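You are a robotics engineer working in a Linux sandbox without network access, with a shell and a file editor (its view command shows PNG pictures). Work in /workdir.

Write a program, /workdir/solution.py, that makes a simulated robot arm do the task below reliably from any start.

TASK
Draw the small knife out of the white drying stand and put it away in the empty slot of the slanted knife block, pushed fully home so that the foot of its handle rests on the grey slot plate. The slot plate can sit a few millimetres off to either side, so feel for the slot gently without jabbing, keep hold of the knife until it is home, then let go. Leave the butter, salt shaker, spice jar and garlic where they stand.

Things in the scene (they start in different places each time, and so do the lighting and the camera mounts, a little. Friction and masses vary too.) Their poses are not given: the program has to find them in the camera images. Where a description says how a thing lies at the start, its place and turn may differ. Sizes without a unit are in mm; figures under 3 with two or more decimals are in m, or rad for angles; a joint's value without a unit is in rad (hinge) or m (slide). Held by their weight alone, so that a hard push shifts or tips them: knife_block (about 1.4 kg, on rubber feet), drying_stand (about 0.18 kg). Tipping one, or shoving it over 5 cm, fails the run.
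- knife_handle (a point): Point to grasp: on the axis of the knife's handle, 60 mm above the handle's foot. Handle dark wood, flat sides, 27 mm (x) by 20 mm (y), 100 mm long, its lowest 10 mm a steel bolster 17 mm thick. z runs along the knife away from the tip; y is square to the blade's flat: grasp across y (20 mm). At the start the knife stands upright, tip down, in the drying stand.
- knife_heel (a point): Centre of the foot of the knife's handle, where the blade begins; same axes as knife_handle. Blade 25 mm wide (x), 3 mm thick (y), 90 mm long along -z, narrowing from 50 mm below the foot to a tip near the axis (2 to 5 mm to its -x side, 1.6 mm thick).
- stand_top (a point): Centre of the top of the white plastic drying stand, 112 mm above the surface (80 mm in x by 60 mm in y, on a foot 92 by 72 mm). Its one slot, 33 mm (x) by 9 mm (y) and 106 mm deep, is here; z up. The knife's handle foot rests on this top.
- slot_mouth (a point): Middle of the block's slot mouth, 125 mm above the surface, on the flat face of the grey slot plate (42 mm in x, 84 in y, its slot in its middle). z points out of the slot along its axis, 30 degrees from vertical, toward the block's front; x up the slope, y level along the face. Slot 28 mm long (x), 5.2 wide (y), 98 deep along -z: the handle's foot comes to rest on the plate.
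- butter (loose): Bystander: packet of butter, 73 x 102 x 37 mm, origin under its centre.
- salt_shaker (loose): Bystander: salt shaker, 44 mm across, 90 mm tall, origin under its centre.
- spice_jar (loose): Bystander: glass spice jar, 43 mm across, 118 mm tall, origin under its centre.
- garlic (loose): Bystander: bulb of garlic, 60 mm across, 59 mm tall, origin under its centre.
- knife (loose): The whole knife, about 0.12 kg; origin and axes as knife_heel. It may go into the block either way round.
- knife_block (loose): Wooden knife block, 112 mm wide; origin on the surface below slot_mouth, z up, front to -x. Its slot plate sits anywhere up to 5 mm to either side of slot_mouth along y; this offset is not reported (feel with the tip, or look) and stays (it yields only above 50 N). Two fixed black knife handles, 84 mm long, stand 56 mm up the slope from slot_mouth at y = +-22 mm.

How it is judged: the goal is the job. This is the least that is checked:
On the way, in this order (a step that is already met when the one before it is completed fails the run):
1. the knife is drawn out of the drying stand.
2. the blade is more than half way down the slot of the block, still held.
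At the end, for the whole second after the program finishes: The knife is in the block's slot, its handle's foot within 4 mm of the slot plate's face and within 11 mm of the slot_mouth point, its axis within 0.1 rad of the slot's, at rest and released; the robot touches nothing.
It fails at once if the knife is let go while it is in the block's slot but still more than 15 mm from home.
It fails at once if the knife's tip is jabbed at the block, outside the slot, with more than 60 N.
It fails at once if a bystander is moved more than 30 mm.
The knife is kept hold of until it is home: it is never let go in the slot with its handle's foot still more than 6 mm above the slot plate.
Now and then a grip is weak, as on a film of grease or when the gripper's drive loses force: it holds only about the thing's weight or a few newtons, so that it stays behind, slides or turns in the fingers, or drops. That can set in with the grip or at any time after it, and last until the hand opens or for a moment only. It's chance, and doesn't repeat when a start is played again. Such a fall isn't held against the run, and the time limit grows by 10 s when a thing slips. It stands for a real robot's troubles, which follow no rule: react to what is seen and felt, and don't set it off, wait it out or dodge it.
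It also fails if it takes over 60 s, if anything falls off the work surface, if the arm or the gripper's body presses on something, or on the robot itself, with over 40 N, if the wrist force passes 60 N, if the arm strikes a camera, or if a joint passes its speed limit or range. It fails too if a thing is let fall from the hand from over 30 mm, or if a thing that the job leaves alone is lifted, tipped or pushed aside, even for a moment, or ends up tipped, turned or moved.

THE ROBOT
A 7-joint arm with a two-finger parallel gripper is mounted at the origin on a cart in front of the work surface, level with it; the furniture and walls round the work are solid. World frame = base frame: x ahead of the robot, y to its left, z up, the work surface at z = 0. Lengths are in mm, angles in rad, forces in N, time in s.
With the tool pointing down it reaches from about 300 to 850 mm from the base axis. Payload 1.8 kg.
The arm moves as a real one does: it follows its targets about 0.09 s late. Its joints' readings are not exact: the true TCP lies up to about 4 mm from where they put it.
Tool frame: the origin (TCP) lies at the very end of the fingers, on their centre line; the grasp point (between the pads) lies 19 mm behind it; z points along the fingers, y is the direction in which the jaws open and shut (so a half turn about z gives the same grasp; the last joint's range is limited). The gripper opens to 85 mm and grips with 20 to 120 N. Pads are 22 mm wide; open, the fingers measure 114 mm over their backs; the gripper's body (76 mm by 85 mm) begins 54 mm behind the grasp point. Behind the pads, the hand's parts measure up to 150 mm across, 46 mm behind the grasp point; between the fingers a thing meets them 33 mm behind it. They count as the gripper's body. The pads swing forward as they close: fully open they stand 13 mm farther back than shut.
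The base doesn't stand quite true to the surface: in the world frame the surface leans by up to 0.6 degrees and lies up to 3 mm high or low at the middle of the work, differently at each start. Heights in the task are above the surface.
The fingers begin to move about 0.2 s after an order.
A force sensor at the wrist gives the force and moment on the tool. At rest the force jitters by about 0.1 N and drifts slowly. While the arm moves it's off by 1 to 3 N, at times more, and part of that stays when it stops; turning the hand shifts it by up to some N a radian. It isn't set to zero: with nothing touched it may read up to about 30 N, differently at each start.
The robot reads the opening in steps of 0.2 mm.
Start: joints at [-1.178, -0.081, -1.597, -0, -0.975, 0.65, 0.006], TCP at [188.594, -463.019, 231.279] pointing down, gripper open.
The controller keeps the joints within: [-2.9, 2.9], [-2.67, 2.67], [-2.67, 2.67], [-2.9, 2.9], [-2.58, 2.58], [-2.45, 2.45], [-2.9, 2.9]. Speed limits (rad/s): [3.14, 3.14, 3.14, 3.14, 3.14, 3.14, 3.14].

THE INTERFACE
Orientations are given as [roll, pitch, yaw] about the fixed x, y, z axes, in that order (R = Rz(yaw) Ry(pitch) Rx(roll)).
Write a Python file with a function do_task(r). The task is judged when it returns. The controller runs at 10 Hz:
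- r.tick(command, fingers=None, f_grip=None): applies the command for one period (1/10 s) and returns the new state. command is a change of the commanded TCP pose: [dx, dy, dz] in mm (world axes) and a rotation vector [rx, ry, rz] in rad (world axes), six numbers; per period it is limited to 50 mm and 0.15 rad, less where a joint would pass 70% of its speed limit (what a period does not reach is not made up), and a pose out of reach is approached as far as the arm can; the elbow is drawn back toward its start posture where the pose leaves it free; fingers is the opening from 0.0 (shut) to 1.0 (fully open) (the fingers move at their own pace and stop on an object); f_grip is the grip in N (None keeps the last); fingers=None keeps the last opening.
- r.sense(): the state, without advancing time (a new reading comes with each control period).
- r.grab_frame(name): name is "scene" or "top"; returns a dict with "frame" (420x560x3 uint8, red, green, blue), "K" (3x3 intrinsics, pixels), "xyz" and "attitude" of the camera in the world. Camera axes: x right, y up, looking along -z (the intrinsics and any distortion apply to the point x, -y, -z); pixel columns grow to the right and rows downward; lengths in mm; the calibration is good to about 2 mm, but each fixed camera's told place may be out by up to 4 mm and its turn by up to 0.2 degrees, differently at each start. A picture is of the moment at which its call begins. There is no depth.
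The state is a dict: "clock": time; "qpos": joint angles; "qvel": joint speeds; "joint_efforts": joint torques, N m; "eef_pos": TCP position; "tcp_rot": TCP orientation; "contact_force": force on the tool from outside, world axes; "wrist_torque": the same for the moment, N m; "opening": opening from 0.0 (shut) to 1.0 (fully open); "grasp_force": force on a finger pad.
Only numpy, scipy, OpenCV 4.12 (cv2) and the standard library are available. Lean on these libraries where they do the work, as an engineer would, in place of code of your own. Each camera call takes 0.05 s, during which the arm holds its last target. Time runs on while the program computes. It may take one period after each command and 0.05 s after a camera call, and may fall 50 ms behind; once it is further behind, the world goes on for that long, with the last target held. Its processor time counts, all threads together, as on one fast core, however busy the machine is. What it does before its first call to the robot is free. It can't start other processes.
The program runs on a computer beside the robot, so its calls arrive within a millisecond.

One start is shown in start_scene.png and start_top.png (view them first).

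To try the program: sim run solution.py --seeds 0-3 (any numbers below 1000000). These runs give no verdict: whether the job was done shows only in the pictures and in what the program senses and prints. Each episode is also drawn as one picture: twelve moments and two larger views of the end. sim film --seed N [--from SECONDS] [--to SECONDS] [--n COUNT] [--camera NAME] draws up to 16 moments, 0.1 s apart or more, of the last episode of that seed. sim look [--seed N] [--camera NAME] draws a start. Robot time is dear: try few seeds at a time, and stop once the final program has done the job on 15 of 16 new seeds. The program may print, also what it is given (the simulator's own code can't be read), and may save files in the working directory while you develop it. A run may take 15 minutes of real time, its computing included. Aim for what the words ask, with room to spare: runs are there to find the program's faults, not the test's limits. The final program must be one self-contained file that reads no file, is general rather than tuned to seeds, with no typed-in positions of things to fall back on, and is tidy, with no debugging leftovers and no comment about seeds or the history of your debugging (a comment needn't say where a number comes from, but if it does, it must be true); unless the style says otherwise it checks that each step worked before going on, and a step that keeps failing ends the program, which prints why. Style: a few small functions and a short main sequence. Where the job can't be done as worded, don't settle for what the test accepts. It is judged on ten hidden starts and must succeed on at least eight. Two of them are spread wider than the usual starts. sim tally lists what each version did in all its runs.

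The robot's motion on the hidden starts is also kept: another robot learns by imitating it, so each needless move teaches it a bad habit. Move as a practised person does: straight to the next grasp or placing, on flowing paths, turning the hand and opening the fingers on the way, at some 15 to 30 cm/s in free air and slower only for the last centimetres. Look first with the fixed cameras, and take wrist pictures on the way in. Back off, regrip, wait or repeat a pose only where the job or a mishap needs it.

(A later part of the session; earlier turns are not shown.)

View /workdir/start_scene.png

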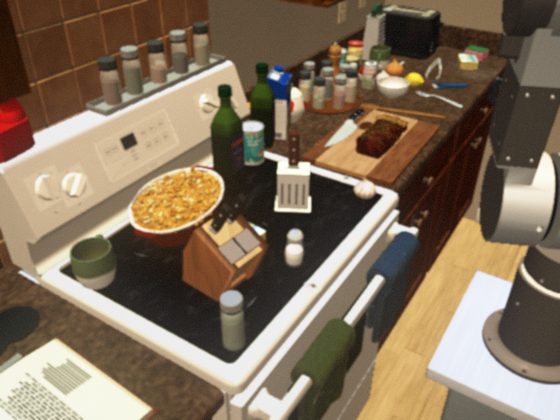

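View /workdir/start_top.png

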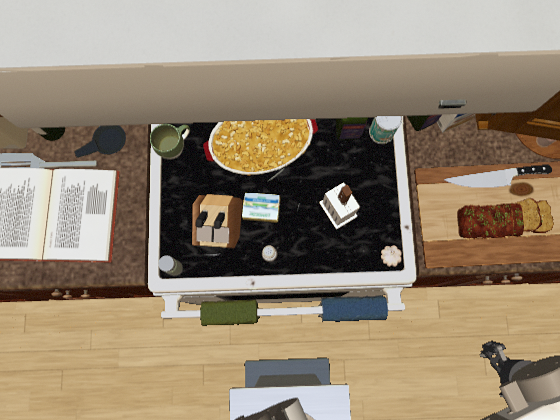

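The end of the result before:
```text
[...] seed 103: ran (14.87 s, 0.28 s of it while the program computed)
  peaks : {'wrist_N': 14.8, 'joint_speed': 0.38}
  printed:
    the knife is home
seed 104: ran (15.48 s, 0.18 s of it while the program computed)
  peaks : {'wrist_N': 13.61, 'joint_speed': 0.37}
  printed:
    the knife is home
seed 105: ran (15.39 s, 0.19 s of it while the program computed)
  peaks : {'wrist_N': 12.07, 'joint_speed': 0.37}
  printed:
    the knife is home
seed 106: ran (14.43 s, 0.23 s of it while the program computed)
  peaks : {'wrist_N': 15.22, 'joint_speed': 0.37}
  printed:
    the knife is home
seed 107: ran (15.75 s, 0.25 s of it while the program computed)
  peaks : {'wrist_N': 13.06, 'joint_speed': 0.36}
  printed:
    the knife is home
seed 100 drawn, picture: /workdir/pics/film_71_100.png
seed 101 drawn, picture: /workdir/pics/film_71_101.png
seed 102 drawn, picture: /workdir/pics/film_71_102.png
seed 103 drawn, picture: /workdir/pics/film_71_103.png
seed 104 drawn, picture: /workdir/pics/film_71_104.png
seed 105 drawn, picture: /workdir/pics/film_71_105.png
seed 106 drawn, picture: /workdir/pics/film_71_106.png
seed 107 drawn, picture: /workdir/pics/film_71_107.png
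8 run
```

```bash
cd /workdir && md5sum solution.py && sim run solution.py --seeds 108-115 2>&1 | tail -60
```

```bash
cd /workdir && cat solution.py
```

```text
24fb1e6ed9d46e5a5e40b66a5ffa6e18  solution.py
seed 108: ran (16.65 s, 0.25 s of it while the program computed)
  peaks (forces smoothed over 0.04 s; joint_speed as a share of its limit): {'wrist_N': 16.58, 'joint_speed': 0.41}
  printed:
    the knife is home
seed 109: ran (14.77 s, 0.27 s of it while the program computed)
  peaks (forces smoothed over 0.04 s; joint_speed as a share of its limit): {'wrist_N': 14.49, 'joint_speed': 0.38}
  printed:
    the knife is home
seed 110: ran (15.75 s, 0.25 s of it while the program computed)
  peaks (forces smoothed over 0.04 s; joint_speed as a share of its limit): {'wrist_N': 18.19, 'joint_speed': 0.53}
  printed:
    the knife is home
seed 111: ran (16.07 s, 0.28 s of it while the program computed)
  peaks (forces smoothed over 0.04 s; joint_speed as a share of its limit): {'wrist_N': 15.74, 'joint_speed': 0.52}
  printed:
    the knife is home
seed 112: ran (15.69 s, 0.19 s of it while the program computed)
  peaks (forces smoothed over 0.04 s; joint_speed as a share of its limit): {'wrist_N': 14.45, 'joint_speed': 0.4}
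  printed:
    the knife is home
seed 113: ran (15.67 s, 0.28 s of it while the program computed)
  peaks (forces smoothed over 0.04 s; joint_speed as a share of its limit): {'wrist_N': 10.48, 'joint_speed': 0.45}
  printed:
    the knife is home
seed 114: ran (14.87 s, 0.28 s of it while the program computed)
  peaks (forces smoothed over 0.04 s; joint_speed as a share of its limit): {'wrist_N': 14.65, 'joint_speed': 0.37}
  printed:
    the knife is home
seed 115: ran (14.67 s, 0.28 s of it while the program computed)
  peaks (forces smoothed over 0.04 s; joint_speed as a share of its limit): {'wrist_N': 15.71, 'joint_speed': 0.4}
  printed:
    the knife is home
seed 108 drawn, picture: /workdir/pics/film_79_108.png
seed 109 drawn, picture: /workdir/pics/film_79_109.png
seed 110 drawn, picture: /workdir/pics/film_79_110.png
seed 111 drawn, picture: /workdir/pics/film_79_111.png
seed 112 drawn, picture: /workdir/pics/film_79_112.png
seed 113 drawn, picture: /workdir/pics/film_79_113.png
seed 114 drawn, picture: /workdir/pics/film_79_114.png
seed 115 drawn, picture: /workdir/pics/film_79_115.png
8 run
```

```text
"""Move the small knife from the drying stand into the empty slot of the knife block.

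Poses are 4x4 matrices in mm. The two fixed cameras find the stand and the slot plate, then
measure the held knife against the plate, which cancels the cameras' and the arm's errors.
The wrist force guides the blade down the slot. A knife that turns in the fingers or falls is
stood in the drying stand again and gripped afresh.
"""
from collections import namedtuple
from itertools import product

import cv2
import numpy as np
from scipy.interpolate import BSpline
from scipy.optimize import minimize
from scipy.spatial.transform import Rotation

cv2.setNumThreads(1)
inv, norm = np.linalg.inv, np.linalg.norm
CAMERAS = ("top", "scene")


class Failure(Exception):
    """A step that cannot be completed."""


# ---------------------------------------------------------------- geometry

def pose(xyz=(0, 0, 0), rpy=(0, 0, 0)):
    """One pose, or a stack of them if xyz and rpy are stacks."""
    T = np.tile(np.eye(4), np.shape(xyz)[:-1] + (1, 1))
    T[..., :3, :3] = Rotation.from_euler("xyz", rpy).as_matrix()
    T[..., :3, 3] = xyz
    return T


def along(T, z):
    """T shifted along its own z axis."""
    return T @ pose((0, 0, z))


def raised(T, z):
    """T shifted straight up."""
    return pose((0, 0, z)) @ T


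def apply(T, points):
    return points @ T[:3, :3].T + T[:3, 3]


def turn(a, b):
    """Rotation vector, in world axes, from pose a to pose b."""
    return Rotation.from_matrix(b[:3, :3] @ a[:3, :3].T).as_rotvec()


def moved(T, twist):
    """Pose T shifted and turned by six numbers in world axes."""
    out = T.copy()
    out[:3, 3] += twist[:3]
    out[:3, :3] = Rotation.from_rotvec(twist[3:]).as_matrix() @ T[:3, :3]
    return out


def between(a, b):
    """The six numbers that move pose a to pose b."""
    return np.r_[b[:3, 3] - a[:3, 3], turn(a, b)]


def box(*sides):
    """All combinations of the values: a box's corners, or a grid."""
    return np.array(list(product(*sides)), float)


# Models are lists of convex parts, each given by its corners; later parts hide earlier ones.
STAND_HEIGHT, SLOT_HEIGHT, SLANT, BLADE_LENGTH = 112, 125, np.radians(30), 90
STAND = [box((-46, 46), (-36, 36), (-112, -106)), box((-40, 40), (-30, 30), (-106, 0)),
         box((-40, 40), (-30, 30), [0])]
PLATE = [box((-21, 21), (-42, -2.6), [0]), box((-21, 21), (2.6, 42), [0])]
BLACK_HANDLES = [box((42, 70), (y - 10, y + 10), (0, 86)) for y in (-22, 22)]
BLADE = np.vstack([box((-12.5, 12.5), (-1.5, 1.5), (-50, 0)), box((-9, 9), (-1, 1), [-70]),
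                   box((-3, 3), (-.8, .8), [-BLADE_LENGTH])])
HANDLE = np.vstack([box((-13.5, 13.5), (-4, 4), (11, 100)), box((-7.5, 7.5), (-10, 10), (11, 100))])
KNIFE = [BLADE, HANDLE]
# In the hand's frame: the grasp point, the gripper's body, and points round the opened hand.
PADS = pose((0, 0, -19))
PALM = box((-38, 38), (-42, 42), (-150, -73))
OPEN_HAND = np.vstack([box((-14, 14), (-40, -22, 22, 40), (-40, -20, 0)),
                       box((-22, 0, 22), (-68, -45, 45, 68), (-75, -55)),
                       box((-42, 0, 42), (-45, 0, 45), (-135, -105, -75))])


# ---------------------------------------------------------------- vision

class View:
    """One picture with its camera; `before` is the same camera's first picture."""

    def __init__(self, shot, before=None):
        self.image, self.before = shot["frame"].astype(np.float32), before
        self.eye = np.array(shot["xyz"], float) if before is None else before.eye
        self.matrix = shot["K"] @ np.diag([1, -1, -1]) @ pose(rpy=shot["attitude"])[:3, :3].T

    def project(self, points):
        q = (points - self.eye) @ self.matrix.T
        return (q[..., :2] / q[..., 2:]).astype(np.float32)

    def sample(self, pixels):
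        return cv2.remap(self.image, pixels, None, cv2.INTER_LINEAR)


def outline(view, parts, T, screens=()):
    """Points on a model's visible silhouettes, with their normals in the picture."""
    hulls = [cv2.convexHull(view.project(p))[:, 0] for p in [*(apply(T, p) for p in parts), *screens]]
    points, normals = [], []
    for i, part in enumerate(parts):
        pixels = view.project(apply(T, part))
        ring = cv2.convexHull(pixels, returnPoints=False)[:, 0]
        for a, b in zip(ring, np.roll(ring, 1)):
            edge = pixels[b] - pixels[a]
            count = int(norm(edge) / 1.5)
            for u in (np.arange(count) + .5) / max(count, 1):
                pixel = (pixels[a] + u * edge).tolist()
                if all(cv2.pointPolygonTest(h, pixel, True) < -.3 for h in hulls[i + 1:]):
                    points.append(part[a] + u * (part[b] - part[a]))
                    normals.append(edge[::-1] * (1, -1) / norm(edge))
    return np.reshape(points, (-1, 3)), np.float32(normals).reshape(-1, 2)


def contrast(view, edges, poses, width):
    """Colour step across each outline point, per pose; steps seen before do not count."""
    points, normals = edges
    pixels = view.project(points @ poses[:, :3, :3].transpose(0, 2, 1) + poses[:, None, :3, 3])
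    one, other = pixels + width * normals, pixels - width * normals
    step = view.sample(one) - view.sample(other)
    size = np.einsum("ijk,ijk->ij", step, step)
    if view.before is not None:
        step -= view.before.sample(one) - view.before.sample(other)
        size = np.minimum(size, np.einsum("ijk,ijk->ij", step, step))
    return np.sqrt(size / (size + 60 ** 2))


def fit(views, parts, place, guesses, steps, screens=lambda view: (), pull=0.):
    """Fit the model at pose place(x) to the pictures' edges; returns x and the mean contrast.

    `pull` draws x toward the middle of the guesses, where the pictures leave it open.
    """
    def visible(x):
        outlines = [(view, outline(view, parts, place(x), screens(view))) for view in views]
        return [(view, edges) for view, edges in outlines if len(edges[0])]

    def scores(xs, width):
        poses = place(xs)
        found = np.hstack([contrast(view, edges, poses, width) for view, edges in seen])
        return found.mean(1) - pull * ((xs - middle)[:, :3] ** 2).sum(1)

    middle = guesses.mean(0)
    seen = visible(middle)
    if not seen:
        return middle, 0.
    x = guesses[scores(guesses, 1.).argmax()]
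    for width, size in ((1., 1), (.7, .3)):
        seen = visible(x) or seen
        best = minimize(lambda x: -scores(x[None], width)[0], x, method="Nelder-Mead", options=dict(
            initial_simplex=np.vstack([x, x + size * np.diag(steps)]), xatol=.1, fatol=.0005))
        x = best.x
    return x, -best.fun


# A slot's mouth (z out of it), and the first pictures, their cameras shifted to agree on it.
Slot = namedtuple("Slot", "mouth views")
HOB_FRONT = 450  # nothing stands on the stove's rim in front of this x
CELL = 4.        # mm per cell of the plan views
PLAN = np.stack(np.meshgrid(np.arange(330, 780, CELL), np.arange(-420, 420, CELL), indexing="ij"), -1)


def plan_view(view, z):
    """The work area as seen on the level plane at height z."""
    return view.sample(view.project(np.dstack([PLAN, np.full(PLAN.shape[:2], z)])))


def colour_maps(view, z):
    """Colour classes in a plan view, with the light's tint and haze taken out."""
    image = plan_view(view, z)
    dark, light = np.percentile(image[::2, ::2], [10, 97], axis=(0, 1))
    image = (image - dark) / (light - dark)
    high, low, warm = image.max(2), image.min(2), image[..., 0] - image[..., 2]
    return dict(white=low > .75, grey=(low > .75 * high) & (high > .22) & (high < .9),
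                wood=(warm > .3 * high) & (high > .2),
                brown=(warm > .25 * high) & (warm > .05) & (high < .6))


def match(name, regions, degrees=range(-90, 90, 10)):
    """Place and yaw at which each colour map best fills its region(x, |y|)."""
    u, v = np.mgrid[-24:25, -24:25] * CELL
    found = []
    for yaw in np.radians(degrees):
        x, y = u * np.cos(yaw) + v * np.sin(yaw), abs(v * np.cos(yaw) - u * np.sin(yaw))
        score = np.mean([cv2.filter2D(np.float32(mask), -1, region(x, y) / region(x, y).sum(),
                                      borderType=cv2.BORDER_CONSTANT) for mask, region in regions], 0)
        found.append((score.max(), *PLAN.reshape(-1, 2)[score.argmax()], yaw))
    score, *place = max(found)
    if score < .7:
        raise Failure(f"cannot find the {name}")
    return place


def locate(shots, parts, hiding, rough, height, pitch):
    """Refine a standing thing's rough place and yaw in both pictures."""
    def place(x):  # x, y, and yaw in fiftieths of a rad
        return pose(x * (1, 1, 0) + (0, 0, height), x * (0, 0, .02) + (0, pitch, 0))

    views, x, seen = [View(shot) for shot in shots], np.multiply(rough, (1, 1, 50)), []
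    for view, shifts, turns in zip(views, (range(-4, 5, 2), range(-20, 21, 2)), (range(-8, 9, 2), [0])):
        screens = [apply(place(x), part) for part in hiding]
        x, _ = fit([view], parts, place, x + box(shifts, shifts, turns), (2, 2, 3), lambda _: screens)
        seen.append(place(x))
    # Least squares over the two lines of sight and, a little firmer, the known height.
    rays = [(T[:3, 3] - view.eye) / norm(T[:3, 3] - view.eye) for T, view in zip(seen, views)]
    weights = [np.eye(3) - np.outer(ray, ray) for ray in rays] + [np.diag([0, 0, 2.])]
    best = seen[0].copy()
    best[:3, 3] = np.linalg.solve(sum(weights), sum(w @ T[:3, 3] for w, T in zip(weights, seen + seen[:1])))
    for view, T in zip(views, seen):
        view.eye += best[:3, 3] - T[:3, 3]
    return Slot(best, views)


def survey(r):
    """Find the slots of the stand and of the block."""
    shots = [r.grab_frame(name) for name in CAMERAS]
    rim, butt, face = (colour_maps(View(shots[0]), z) for z in (STAND_HEIGHT, STAND_HEIGHT + 83, SLOT_HEIGHT))
    rough = match("drying stand with the knife", [
        (rim["white"] | rim["brown"], lambda x, y: (abs(x) < 39) & (y < 29) & ((abs(x) > 30) | (y > 20))),
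        (rim["white"], lambda x, y: (abs(x) < 39) & (y < 29)),
        (~rim["white"], lambda x, y: (abs(x) < 48) & (y < 38) & ((abs(x) > 41) | (y > 31))),
        (butt["brown"], lambda x, y: (abs(x) < 12) & (y < 9))])
    stand = locate(shots, STAND, [HANDLE], rough, STAND_HEIGHT, 0)
    rough = match("slot plate", [
        (face["grey"], lambda x, y: (abs(x) < 17) & (y < 41)),
        (~face["grey"], lambda x, y: (abs(x) < 30) & (y < 54) & ((abs(x) > 19) | (y > 43))),
        (face["wood"], lambda x, y: (y < 46) & (abs(x) > 20) & (x > -27) & (x < 70))])
    return stand, locate(shots, PLATE, BLACK_HANDLES, rough, SLOT_HEIGHT, -SLANT)


def look(arm, first):
    """New pictures and the hand's pose, as if all taken at one instant."""
    views, hands = [], []
    for name, before in zip(CAMERAS, first):
        hands.append(arm.refresh())
        views.append(View(arm.r.grab_frame(name), before))
    views[0].eye = views[0].eye + hands[1][:3, 3] - hands[0][:3, 3]
    hand = hands[1]

    def screens(view):  # the finger nearer the scene camera hides part of the handle
        side = np.sign(apply(inv(hand), view.eye)[1])
        finger = [box((-11, 11), (10 * side, 24 * side), (-60, 0))] if view is views[1] else []
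        return [apply(hand, part) for part in [PALM, *finger]]

    return views, hand, screens


def see_held(arm, first, held):
    """Measure the knife's pose in the hand's frame, starting from the belief `held`."""
    views, hand, screens = look(arm, first)

    def place(x):  # a shift, and a turn about the pads in hundredths of a rad
        return hand @ PADS @ pose(x[..., :3], x[..., 3:] * (0, .01, 0)) @ inv(PADS) @ held

    near = box(range(-9, 10, 3), range(-15, 16, 3), range(-8, 9, 4), [0])
    far = box(range(-8, 9, 4), [0], range(-12, 49, 4), range(-60, 61, 3))
    # Two readings compete: the knife sits as it was gripped, or it has slid or turned.
    rough, _ = fit(views[1:], KNIFE, place, far, (2, 0, 2, 2), screens)
    steady = fit(views, KNIFE, place, near, (2, 2, 2, 0), screens, 2e-4)
    slipped = fit(views, KNIFE, place, rough + near, (2, 2, 2, 2), screens, 2e-4)
    x, score = slipped if slipped[1] > steady[1] + .01 else steady
    if score < .3:
        raise Failure("cannot see the knife in the hand")
    return inv(hand) @ place(x)


def see_in_slot(arm, slot):
    """Height of the handle's foot over the plate; None if no handle stands in the slot."""
    views, _, screens = look(arm, slot.views)
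    x, score = fit(views, [HANDLE], lambda x: slot.mouth @ pose(x, 0 * x),
                   box((-2, 0, 2), [0], range(-2, 50, 2)), (1, 1, 1), screens)
    return x[2] if score > .48 else None


def see_fallen(arm, first):
    """Pose of the knife lying on the hob, on a flat side or on a narrow one."""
    views, _, _ = look(arm, first)
    new = norm(plan_view(views[0], 12) - plan_view(first[0], 12), axis=2) > 30
    brown = colour_maps(views[0], 12)["brown"]
    x, y, yaw = match("fallen knife", [
        (new & brown, lambda x, y: (x > 14) & (x < 95) & (y < 9)),
        (new & ~brown, lambda x, y: (x > -50) & (x < 8) & (y < 3)),
        (~new, lambda x, y: (abs(x) < 90) & (y > 19) & (y < 28))], range(0, 360, 6))
    shifts = range(-6, 7, 3)
    guesses = (x, y, 12, 100 * yaw, 0) + box(shifts, shifts, range(-8, 9, 4), shifts, (-10, 0, 10))

    def lying(roll):
        def place(p):  # position, then yaw and pitch in hundredths of a rad
            heading = pose(p[..., :3], p[..., [3, 4, 3]] * (0, .01, .01))
            return heading @ pose(rpy=(0, np.pi / 2, 0)) @ pose(rpy=(0, 0, roll))

        p, score = fit(views, KNIFE, place, guesses, (2, 2, 2, 2, 3))
        return score, place(p)

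    score, knife = max(lying(0), lying(np.pi / 2), key=lambda found: found[0])
    if score < .35:
        raise Failure("cannot make out how the fallen knife lies")
    return knife


def has_room(first, hand):
    """True if one camera or the other saw bare, dark hob past every low point of the hand."""
    points = apply(hand, OPEN_HAND)
    points = points[(points[:, 2] < SLOT_HEIGHT) & (points[:, 0] > HOB_FRONT)][None]
    if not points.size:
        return True
    bare = [view.sample(view.project(points)).max(2) < np.percentile(plan_view(view, 0), 10) + 50
            for view in first]
    return np.any(bare, axis=0).all()


# ---------------------------------------------------------------- arm

SPEED, ACCELERATION, LEVER = 280., 500., 300.  # mm/s, mm/s^2, mm of path counted per rad
FULL_OPENING, OPEN, GRIP_FORCE = 85., 51., 80  # mm, mm, N


def trajectory(poses, top_speed, end_speed):
    """One pose per period along a B-spline, slowing for its bends and ends."""
    degree = min(2, len(poses) - 1)
    knots = np.r_[[0] * degree, np.linspace(0, 1, len(poses) - degree + 1), [1] * degree]
    path = BSpline(knots, [between(poses[0], T) for T in poses], degree)(np.linspace(0, 1, 200))
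    chords = np.diff(path, axis=0) * np.repeat([1, LEVER], 3)
    ds = norm(chords, axis=1) + 1e-9
    s = np.r_[0, np.cumsum(ds)]
    bend = norm(np.diff(chords / ds[:, None], axis=0), axis=1) / ds[1:] + 1e-9
    limit = np.r_[0, np.minimum(top_speed ** 2, 2 * ACCELERATION / bend), end_speed ** 2]
    speed = np.sqrt((limit + 2 * ACCELERATION * abs(s - s[:, None])).min(1))
    t = np.r_[0, np.cumsum(2 * ds / (speed[1:] + speed[:-1]))]
    times = np.linspace(0, t[-1], int(t[-1] * 10) + 2)[1:]
    return [moved(poses[0], twist) for twist in np.transpose([np.interp(times, t, c) for c in path.T])]


class Arm:
    """Keeps the commanded pose and the latest readings."""

    def __init__(self, r):
        self.r, self.samples, self.zero = r, 0, 0.
        self.target = self.refresh()
        self.tare()

    def refresh(self):
        state = self.r.sense()
        self.hand = pose(state["eef_pos"], state["tcp_rot"])
        self.force = state["contact_force"] - self.zero
        self.opening = FULL_OPENING * state["opening"]
        self.holding = 12 < self.opening < 32
        self.weak = state["grasp_force"] < GRIP_FORCE / 2
        return self.hand

    def tare(self):
        self.zero, self.force = self.zero + self.force, np.zeros(3)

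    def step(self, target, opening=None):
        fingers = None if opening is None else opening / FULL_OPENING
        self.r.tick(between(self.target, target), fingers=fingers, f_grip=GRIP_FORCE)
        self.target = target
        self.refresh()

    def glide(self, poses, stop=lambda: False, speed=SPEED, end_speed=0., opening=None):
        """Follow one smooth path past the poses to the last; False if `stop` cut it short."""
        for target in trajectory([self.target, *poses], speed, end_speed):
            last = self.target
            self.step(target, opening)
            # The commanded pose is not reported: average out what the arm's lag does not explain.
            self.samples += 1
            error = between(target, self.hand) + .82 * between(last, target)
            self.target = moved(target, error / min(self.samples + 2, 60))
            if stop():
                return False
            if norm(self.force) > 30 or norm(error[:3]) > 30:
                raise Failure("the arm is held up on its way")
        return True

    def lower(self, goal, speed):
        """Move to the goal, or until something is touched."""
        self.tare()
        self.glide([goal], lambda: self.force[2] > 5, speed)

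    def fingers(self, opening):
        """Open or close the fingers and wait until they have stopped."""
        for i in range(15):
            before = self.opening
            self.step(self.target, opening)
            gripped = opening == 0 and not self.weak
            if i > 2 and (gripped or abs(self.opening - before) < 1):
                break


# ---------------------------------------------------------------- steps

GRIP = pose((0, 0, 56), (np.pi, 0, 0))  # the hand in the knife's frame; the butt clears the palm
HALF_TURN = pose(rpy=(0, 0, np.pi))
HOVER = BLADE_LENGTH + 50               # height of the handle's foot for the close look
WRIST = 330                             # from the fingertips back to the wrist joint
CRUISE = 285                            # hand height between the black handles and the cooker hood


def reach(arm, approach):
    """Go over everything, opening the fingers, then in along the approach poses."""
    over = moved(arm.target, .12 * between(arm.target, approach[0]))
    arm.glide([raised(over, max(CRUISE - over[2, 3], 0)), *approach], opening=OPEN)


def beside(block, point):
    """The knife's pose at the block's side toward the point, in front of the black handles."""
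    return block.mouth @ pose((-5, np.clip(apply(inv(block.mouth), point)[1], -90, 90), HOVER + 25))


def carry(arm, lift, block, held, stop):
    """Lift and bring the knife over the block's slot, tip down for as long as may be."""
    side = beside(block, lift[-1][:3, 3])
    upright = along(side, -BLADE_LENGTH) @ pose(rpy=(0, SLANT, 0)) @ pose((0, 0, BLADE_LENGTH - 10))
    upright[:2, 3] += .3 * between(upright, lift[-1])[:2]
    path = [upright, side, along(block.mouth, HOVER + 20), along(block.mouth, HOVER)]
    return arm.glide(lift + [T @ inv(held) for T in path], stop)


def fetch_from_stand(arm, stand, block):
    """Draw the knife and carry it to the block, gripping afresh if it slips in the stand."""
    def slipped():
        return not arm.holding or (arm.weak and arm.hand[2, 3] < grasp[2, 3] + 70)

    def over_stand():
        return norm(between(grasp, arm.hand)[:2]) < 25

    # The farther the stand, the more the hand leans back, to keep the wrist clear of the hood.
    lean = np.interp(stand.mouth[0, 3], (560, 660), (0, .26))
    grasp = stand.mouth @ GRIP @ PADS @ pose(rpy=(0, lean, 0)) @ inv(PADS)
    held = inv(grasp) @ stand.mouth
    if not over_stand() or norm(turn(arm.hand, grasp)) > .7:
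        reach(arm, [raised(grasp, 130), raised(grasp, 60), grasp])
    for _ in range(4):
        if norm(between(arm.target, grasp)) > 1:
            arm.glide([grasp])
        arm.fingers(0)
        lift = [raised(grasp, 100), raised(grasp, 150)]
        if not arm.holding or carry(arm, lift, block, held, slipped) or not over_stand():
            return held
        print("the knife slipped in the stand: gripping it again")
        if arm.holding:
            arm.lower(grasp, 40)
        arm.fingers(OPEN)
    raise Failure("the knife keeps slipping in the stand")


def foot_height(arm, mouth, held):
    return (inv(mouth) @ arm.hand @ held)[2, 3]


def push(arm, mouth, held, sweep=0.):
    """Slide the knife down a slot, yielding sideways, until something stops it.

    A tip that lands beside the slot is stroked up to `sweep` mm to either side to find it.
    """
    arm.tare()
    offset = (inv(mouth) @ arm.target @ held)[:3, 3]
    strokes = list(np.repeat([.8, -.8, -.8], round(sweep / .8)))
    pressed, slipped, was_weak = 0, False, arm.weak
    while arm.holding and pressed < 2 and offset[2] > -15:
        force, z = arm.force @ mouth[:3, :3], foot_height(arm, mouth, held)
        slipped |= arm.weak
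        if z > BLADE_LENGTH - 10 and slipped and not was_weak:
            return
        if z > BLADE_LENGTH - 10 and force[2] > 2.5:
            if not strokes or norm(force[:2]) > 5:
                return
            offset[1:] += strokes.pop(0), .1 * max(force[2] - 6, 0)
        else:
            if z < BLADE_LENGTH:
                offset[:2] += np.clip(.25 * (force[:2] - np.clip(force[:2], -1, 1)), -1, 1)
            # Slow at the mouth and at home, and after a weak grip, when home may come early.
            pace = np.interp(z, (6, 16, 80, 88, 96, 106), (1, 3.5, 3.5, 1.3, 1.3, 4))
            offset[2] -= min(pace, 1.5 if slipped else pace) * np.clip(1 - force[2] / 8, -1, 1)
            pressed = pressed + 1 if force[2] > 6 else 0
        arm.step(mouth @ pose(offset) @ inv(held))


def insert(arm, mouth, held, sweep):
    """Line the tip up with a slot and push the knife in; True if the blade went in."""
    def upset():
        return not arm.holding or (arm.weak and not was_weak) or arm.force @ mouth[:3, 2] > 5

    was_weak = arm.weak
    arm.tare()
    if arm.glide([along(mouth, BLADE_LENGTH + z) @ inv(held) for z in (28, 15)], upset, 60, 40):
        push(arm, mouth, held, sweep)
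    return arm.holding and foot_height(arm, mouth, held) < BLADE_LENGTH - 10


def back_off(arm, mouth, held):
    """Draw the knife back until its tip is well clear, for another look."""
    if arm.holding:
        print("the knife is not home: backing off to look again")
        way = max(BLADE_LENGTH + 25 - foot_height(arm, mouth, held), 2)
        arm.tare()
        arm.glide([pose(way * mouth[:3, 2]) @ arm.target], lambda: not arm.holding, 100)


# ---------------------------------------------------------------- checks and mishaps

def is_askew(held):
    """True if the knife has turned in the fingers by more than the hand's lean can make up."""
    return not -.4 < turn(inv(GRIP), held)[1] < .2


def stand_up(arm, way, mouth, views, held):
    """Stand the held knife in the drying stand and let go; False if it is lost on the way."""
    over = [along(mouth, z) @ inv(held) for z in (HOVER + 25, HOVER)]
    arm.glide(way + over, lambda: not arm.holding)
    for sweep in (0, 5, 8):
        if arm.holding:
            held = see_held(arm, views, held)
            if not insert(arm, mouth, held, sweep) or foot_height(arm, mouth, held) > 15:
                back_off(arm, mouth, held)
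                continue
        arm.fingers(OPEN)
        return norm(between(mouth, arm.hand @ held)[:2]) < 15
    raise Failure("the knife will not go back into the stand")


def return_askew(arm, stand, block, held):
    """Take a turned knife back to the stand."""
    print("the knife has turned in the fingers: standing it up to grip it again")
    shift = between(along(block.mouth, HOVER), beside(block, stand.mouth[:3, 3]))
    return stand_up(arm, [moved(arm.target, shift)], *stand, held)


def plan_pick(knife, stand, block):
    """A grasp with room for the hand, leaning over the butt, and the way round to stand the knife."""
    axis = knife[:3, 2]
    heading = pose(rpy=(0, 0, np.arctan2(-axis[1], -axis[0])))
    for lean, z in product((.6, .35), (70, 45)):
        grasp = pose(knife[:3, 3] + z * axis) @ heading @ pose(rpy=(np.pi, -lean, 0))
        if along(grasp, -WRIST)[0, 3] < 700 and has_room(block.views, grasp):
            break
    else:
        raise Failure("there is no room for the hand where the knife has fallen")

    def freedom(mouth):  # the wrist is best away from the block and the wall
        wrist = along(mouth @ inv(knife) @ grasp, -WRIST)
        return norm(between(wrist, block.mouth)[:3]) - wrist[0, 3]

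    mouth = max(stand.mouth, stand.mouth @ HALF_TURN, key=freedom)
    return min(grasp, grasp @ HALF_TURN, key=lambda T: max(
        norm(turn(GRIP, T)), norm(turn(GRIP, mouth @ inv(knife) @ T)))), mouth


def return_fallen(arm, stand, block):
    """Pick the knife off the hob, feeling for the surface, and take it back to the stand."""
    print("the knife has fallen: picking it up")
    aside = along(block.mouth, HOVER + 60) @ GRIP
    reach(arm, [aside])
    knife = see_fallen(arm, block.views)
    grasp, mouth = plan_pick(knife, stand, block)
    front = grasp.copy()  # the hand is turned here, in front of the hood
    front[[0, 2], 3] = 480, CRUISE + 30
    arm.glide([front] + [raised(grasp, z) for z in (CRUISE - 20, 150, 12)])
    arm.lower(raised(grasp, -15), 12)
    arm.glide([raised(arm.hand, 5)])
    arm.fingers(0)
    way = [raised(arm.target, 180), raised(arm.target, CRUISE - 10), front]
    return stand_up(arm, way, mouth, stand.views, inv(grasp) @ knife)


def looks_home(arm, block):
    z = see_in_slot(arm, block)
    return z is not None and z < 10


def is_home(arm, block, held):
    """True if the push ended hard where the plate is, or else if the cameras show it home."""
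    stopped = arm.force @ block.mouth[:3, 2] > 6 and -4 < foot_height(arm, block.mouth, held) < 6
    return stopped or looks_home(arm, block)


def seat_again(arm, block):
    """Take hold of a knife that has slipped into the block and push it home; False if it is elsewhere."""
    arm.fingers(OPEN)
    z = see_in_slot(arm, block)
    if z is None:
        return False
    print("the knife slipped into the slot: pushing it home")
    grasp = along(block.mouth, z) @ GRIP
    arm.lower(grasp, 40)
    arm.fingers(0)
    held = inv(arm.target) @ along(block.mouth, z)
    push(arm, block.mouth, held)
    if not is_home(arm, block, held):
        raise Failure("the knife is stuck in the slot")
    return True


# ---------------------------------------------------------------- main sequence

def put_away(arm, stand, block):
    """Get the knife from the stand home into the block, mending each mishap on the way."""
    held = fetch_from_stand(arm, stand, block)
    for sweep in (0, 5, 5, 8, 8, 8):
        in_stand = False
        if arm.holding:
            held = see_held(arm, block.views, held)
            if is_askew(held):
                in_stand = return_askew(arm, stand, block, held)
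            elif insert(arm, block.mouth, held, sweep) and is_home(arm, block, held):
                return
            else:
                back_off(arm, block.mouth, held)
        elif seat_again(arm, block):
            return
        else:
            in_stand = return_fallen(arm, stand, block)
        if in_stand:
            held = fetch_from_stand(arm, stand, block)
    raise Failure("the knife will not go home")


def do_task(r):
    try:
        stand, block = survey(r)
        arm = Arm(r)
        put_away(arm, stand, block)
        arm.fingers(arm.opening + 20)
        arm.glide([along(arm.target, -70)])
        if not looks_home(arm, block):
            raise Failure("the released knife is not seen to be home")
        print("the knife is home")
    except Failure as why:
        print("stopped:", why)
```

```bash
cd /workdir && sim tally | tail -30; python3 -c "
import cv2;print(cv2.imread('pics/film_79_108.png').shape)"
```

View /workdir/pics/film_79_108.png

```text
versions 1-9: 43 runs
version 10, inj_turn.py: 2 runs, on seeds 25-26; peak wrist force 35 N, highest fall 2 mm, largest shift of a thing to be left alone 3 mm
version 11, inj_inslot.py: 1 runs, on seeds 23; peak wrist force 9 N, highest fall 9 mm, largest shift of a thing to be left alone 2 mm
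version 12, inj_drop.py: 2 runs, on seeds 27-28; peak wrist force 4 N, highest fall 811 mm, largest shift of a thing to be left alone 2 mm
version 13, inj_turn.py: 2 runs, on seeds 25-26; peak wrist force 15 N, highest fall 0 mm, largest shift of a thing to be left alone 3 mm
version 14, inj_turn.py: 1 runs, on seeds 29; peak wrist force 13 N, highest fall 0 mm, largest shift of a thing to be left alone 2 mm
version 15, inj_inslot.py: 1 runs, on seeds 30; peak wrist force 11 N, highest fall 9 mm, largest shift of a thing to be left alone 2 mm
version 16, inj_drop.py: 2 runs, on seeds 27-28; peak wrist force 5 N, highest fall 137 mm, largest shift of a thing to be left alone 10 mm
version 17, inj_drop.py: 4 runs, on seeds 31-34; peak wrist force 5 N, highest fall 632 mm, largest shift of a thing to be left alone 1011 mm
version 18, inj_drop.py: 2 runs, on seeds 31,34; peak wrist force 20 N, highest fall 616 mm, largest shift of a thing to be left alone 276 mm
version 19, inj_inslot.py: 2 runs, on seeds 35-36; peak wrist force 14 N, highest fall 14 mm, largest shift of a thing to be left alone 3 mm
version 20, inj_turn.py: 1 runs, on seeds 25; peak wrist force 20 N, highest fall 0 mm, largest shift of a thing to be left alone 3 mm
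version 21, solution.py as it stands: 16 runs, on seeds 100-115; peak wrist force 19 N, highest fall 0 mm, largest shift of a thing to be left alone 3 mm
(1125, 1200, 3)
```

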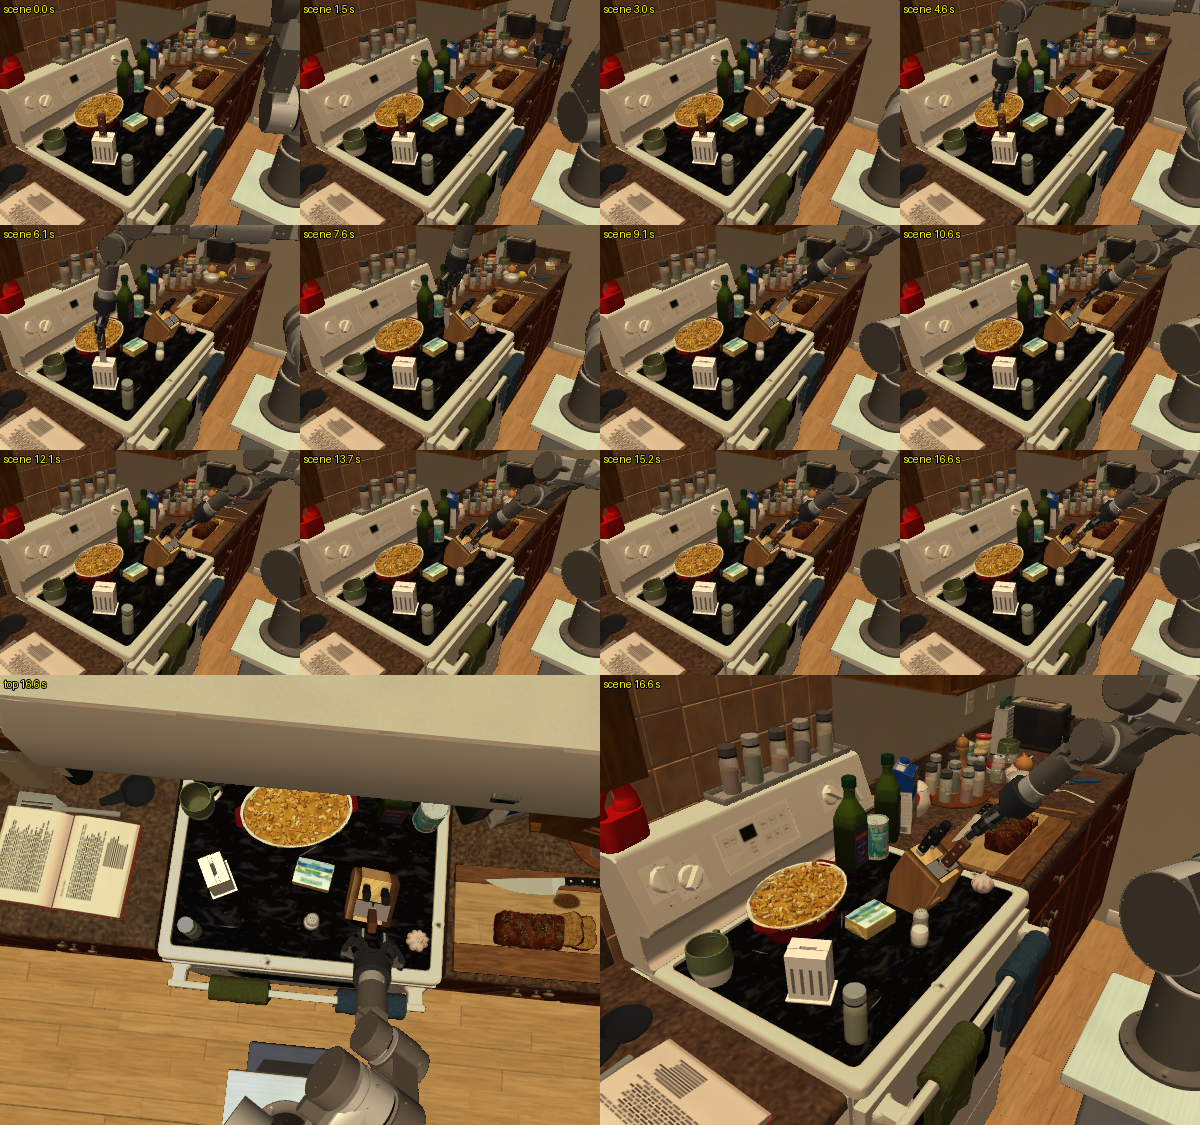

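```bash
cd /workdir && python3 -c "
import cv2,glob,numpy as np
fs=[f'pics/film_71_{s}.png' for s in range(100,108)]+[f'pics/film_79_{s}.png' for s in range(108,116)]
for k in (0,1):
    t=[]
    for f in fs[8*k:8*k+8]:
        im=cv2.imread(f)[675:,600:][110:400,120:440]
        im=cv2.resize(im,None,fx=1.6,fy=1.6,interpolation=cv2.INTER_CUBIC)
        cv2.putText(im,f[-7:-4],(5,22),0,.8,(0,255,255),2);t.append(im)
    cv2.imwrite(f'ends{k}.png',np.vstack([np.hstack(t[:4]),np.hstack(t[4:])]))
"
```

View /workdir/ends0.png

View /workdir/ends1.png

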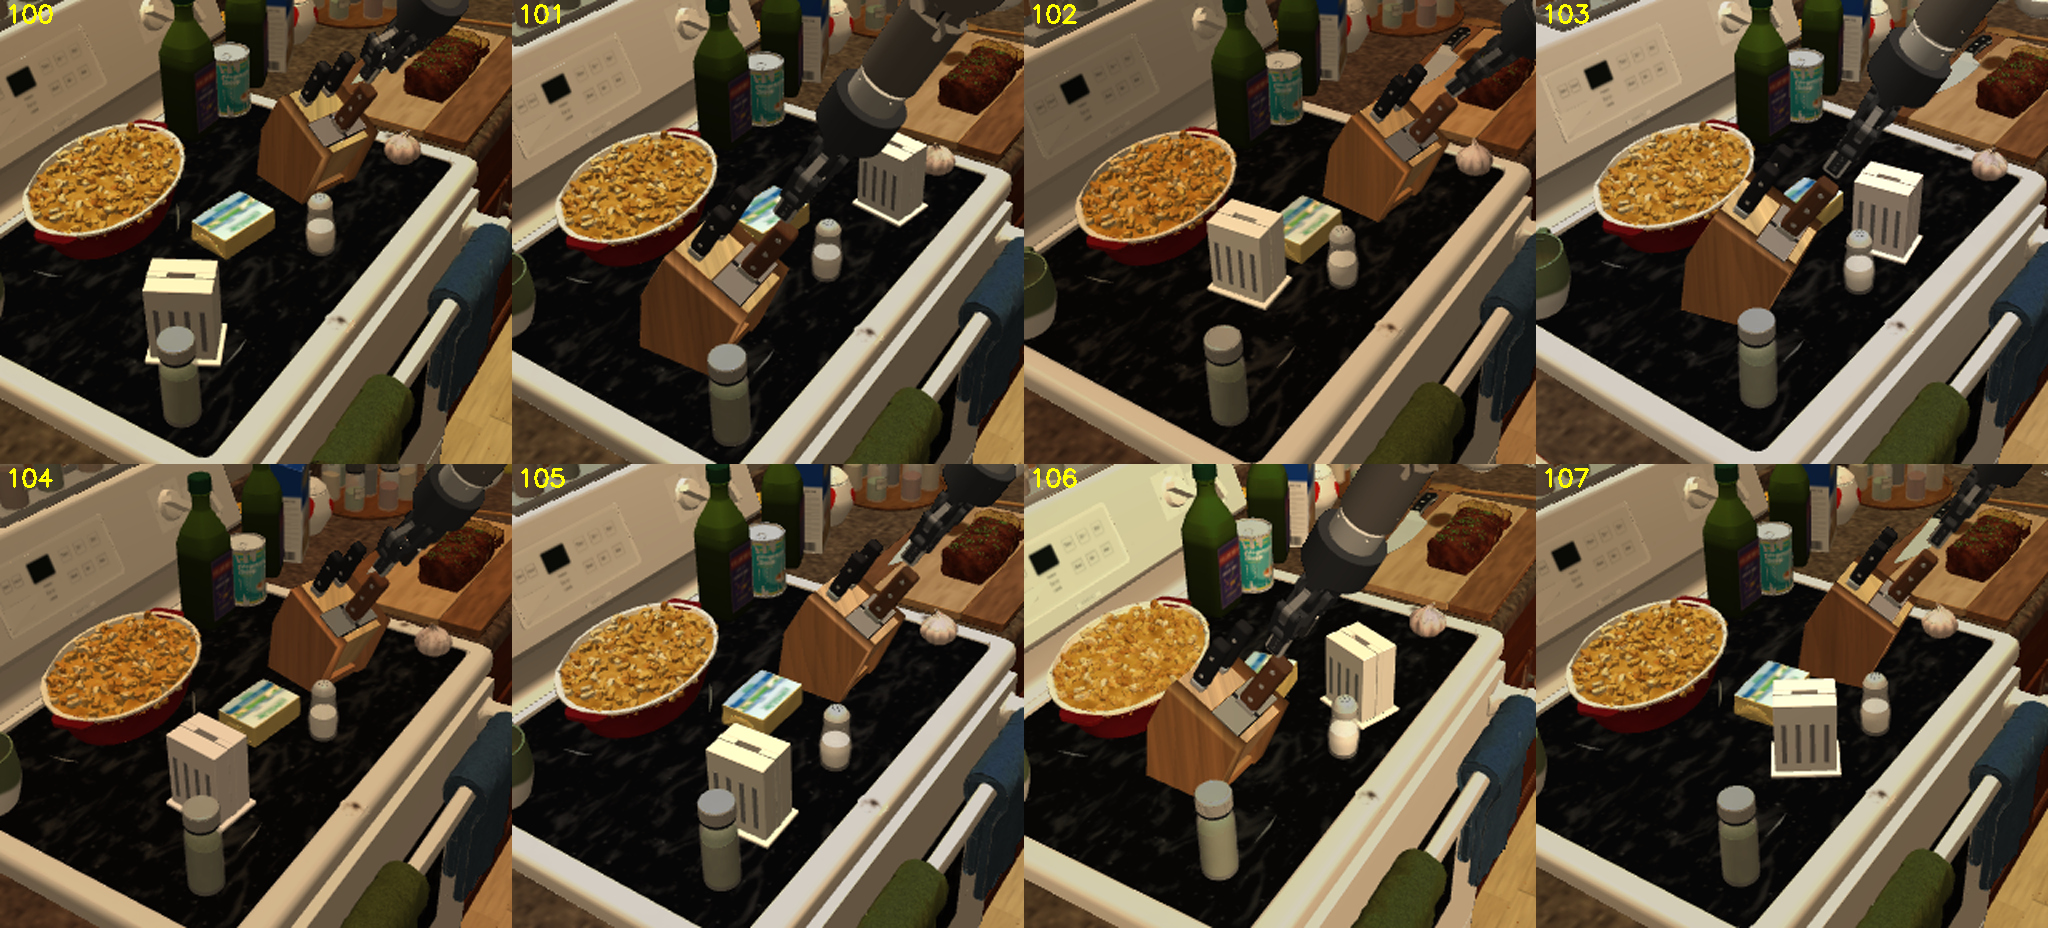

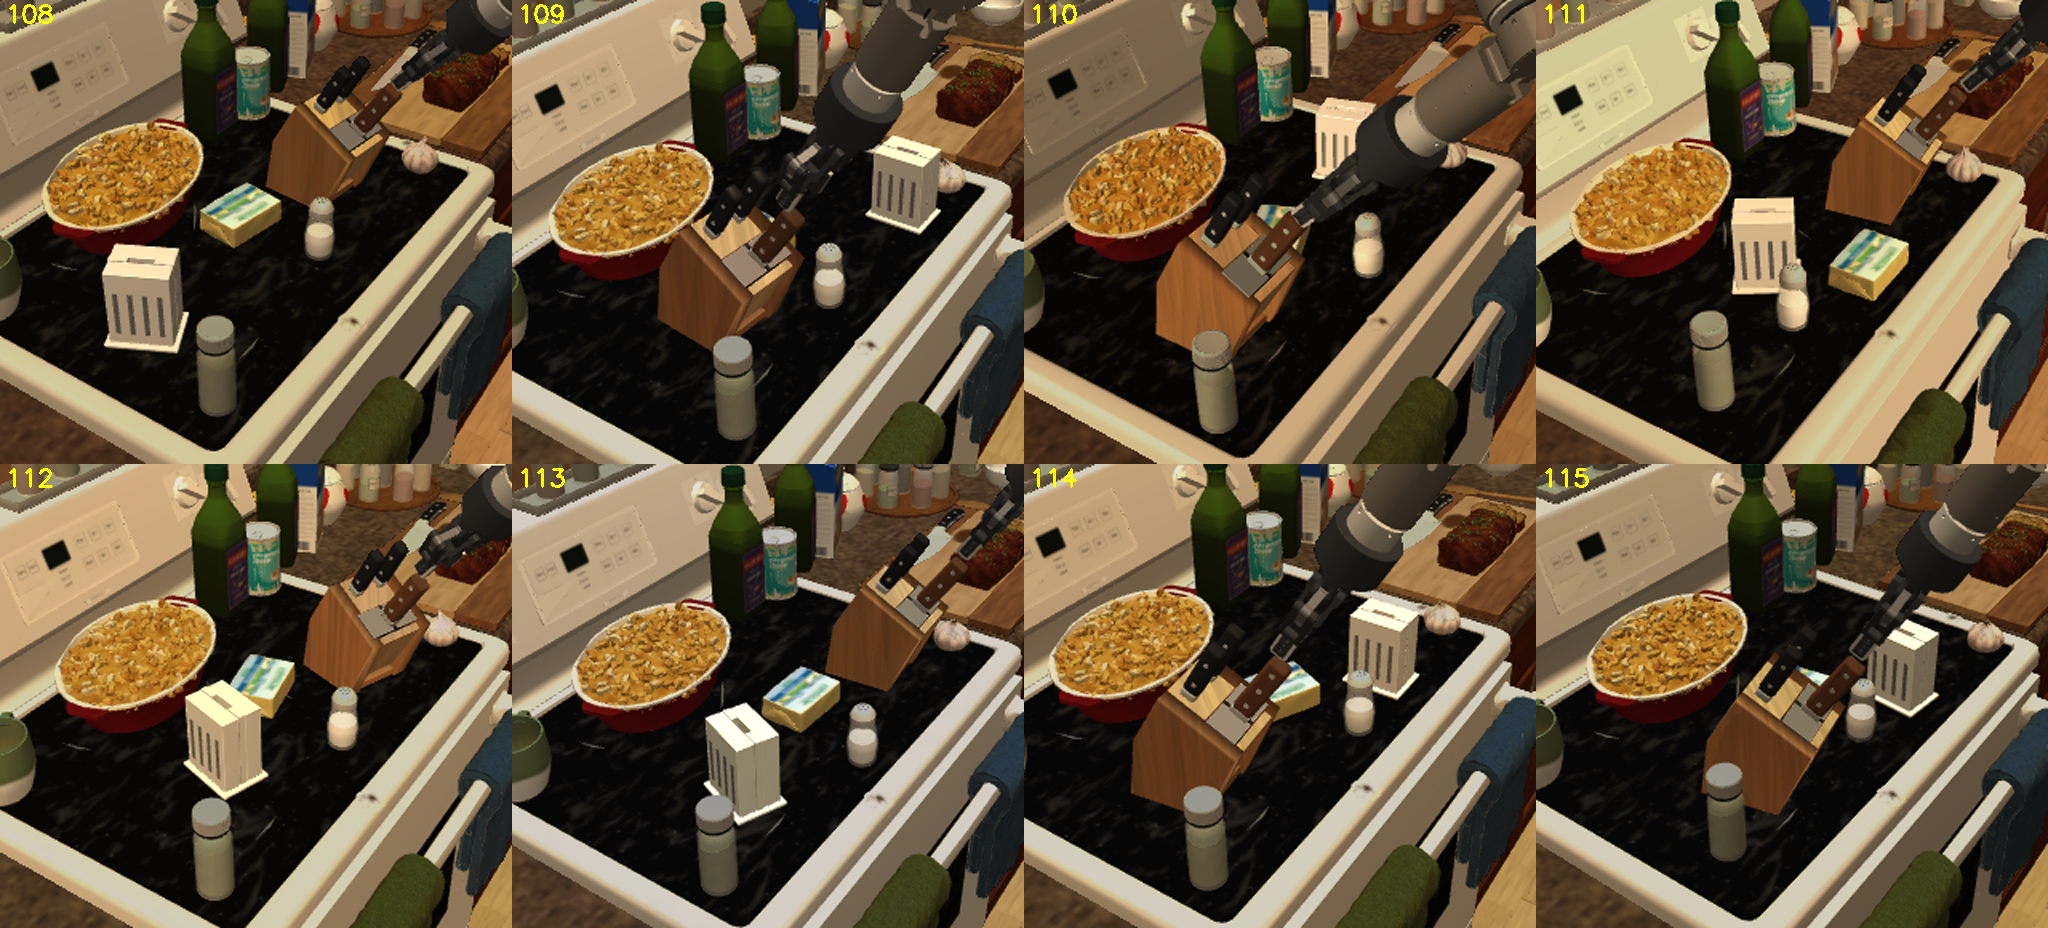

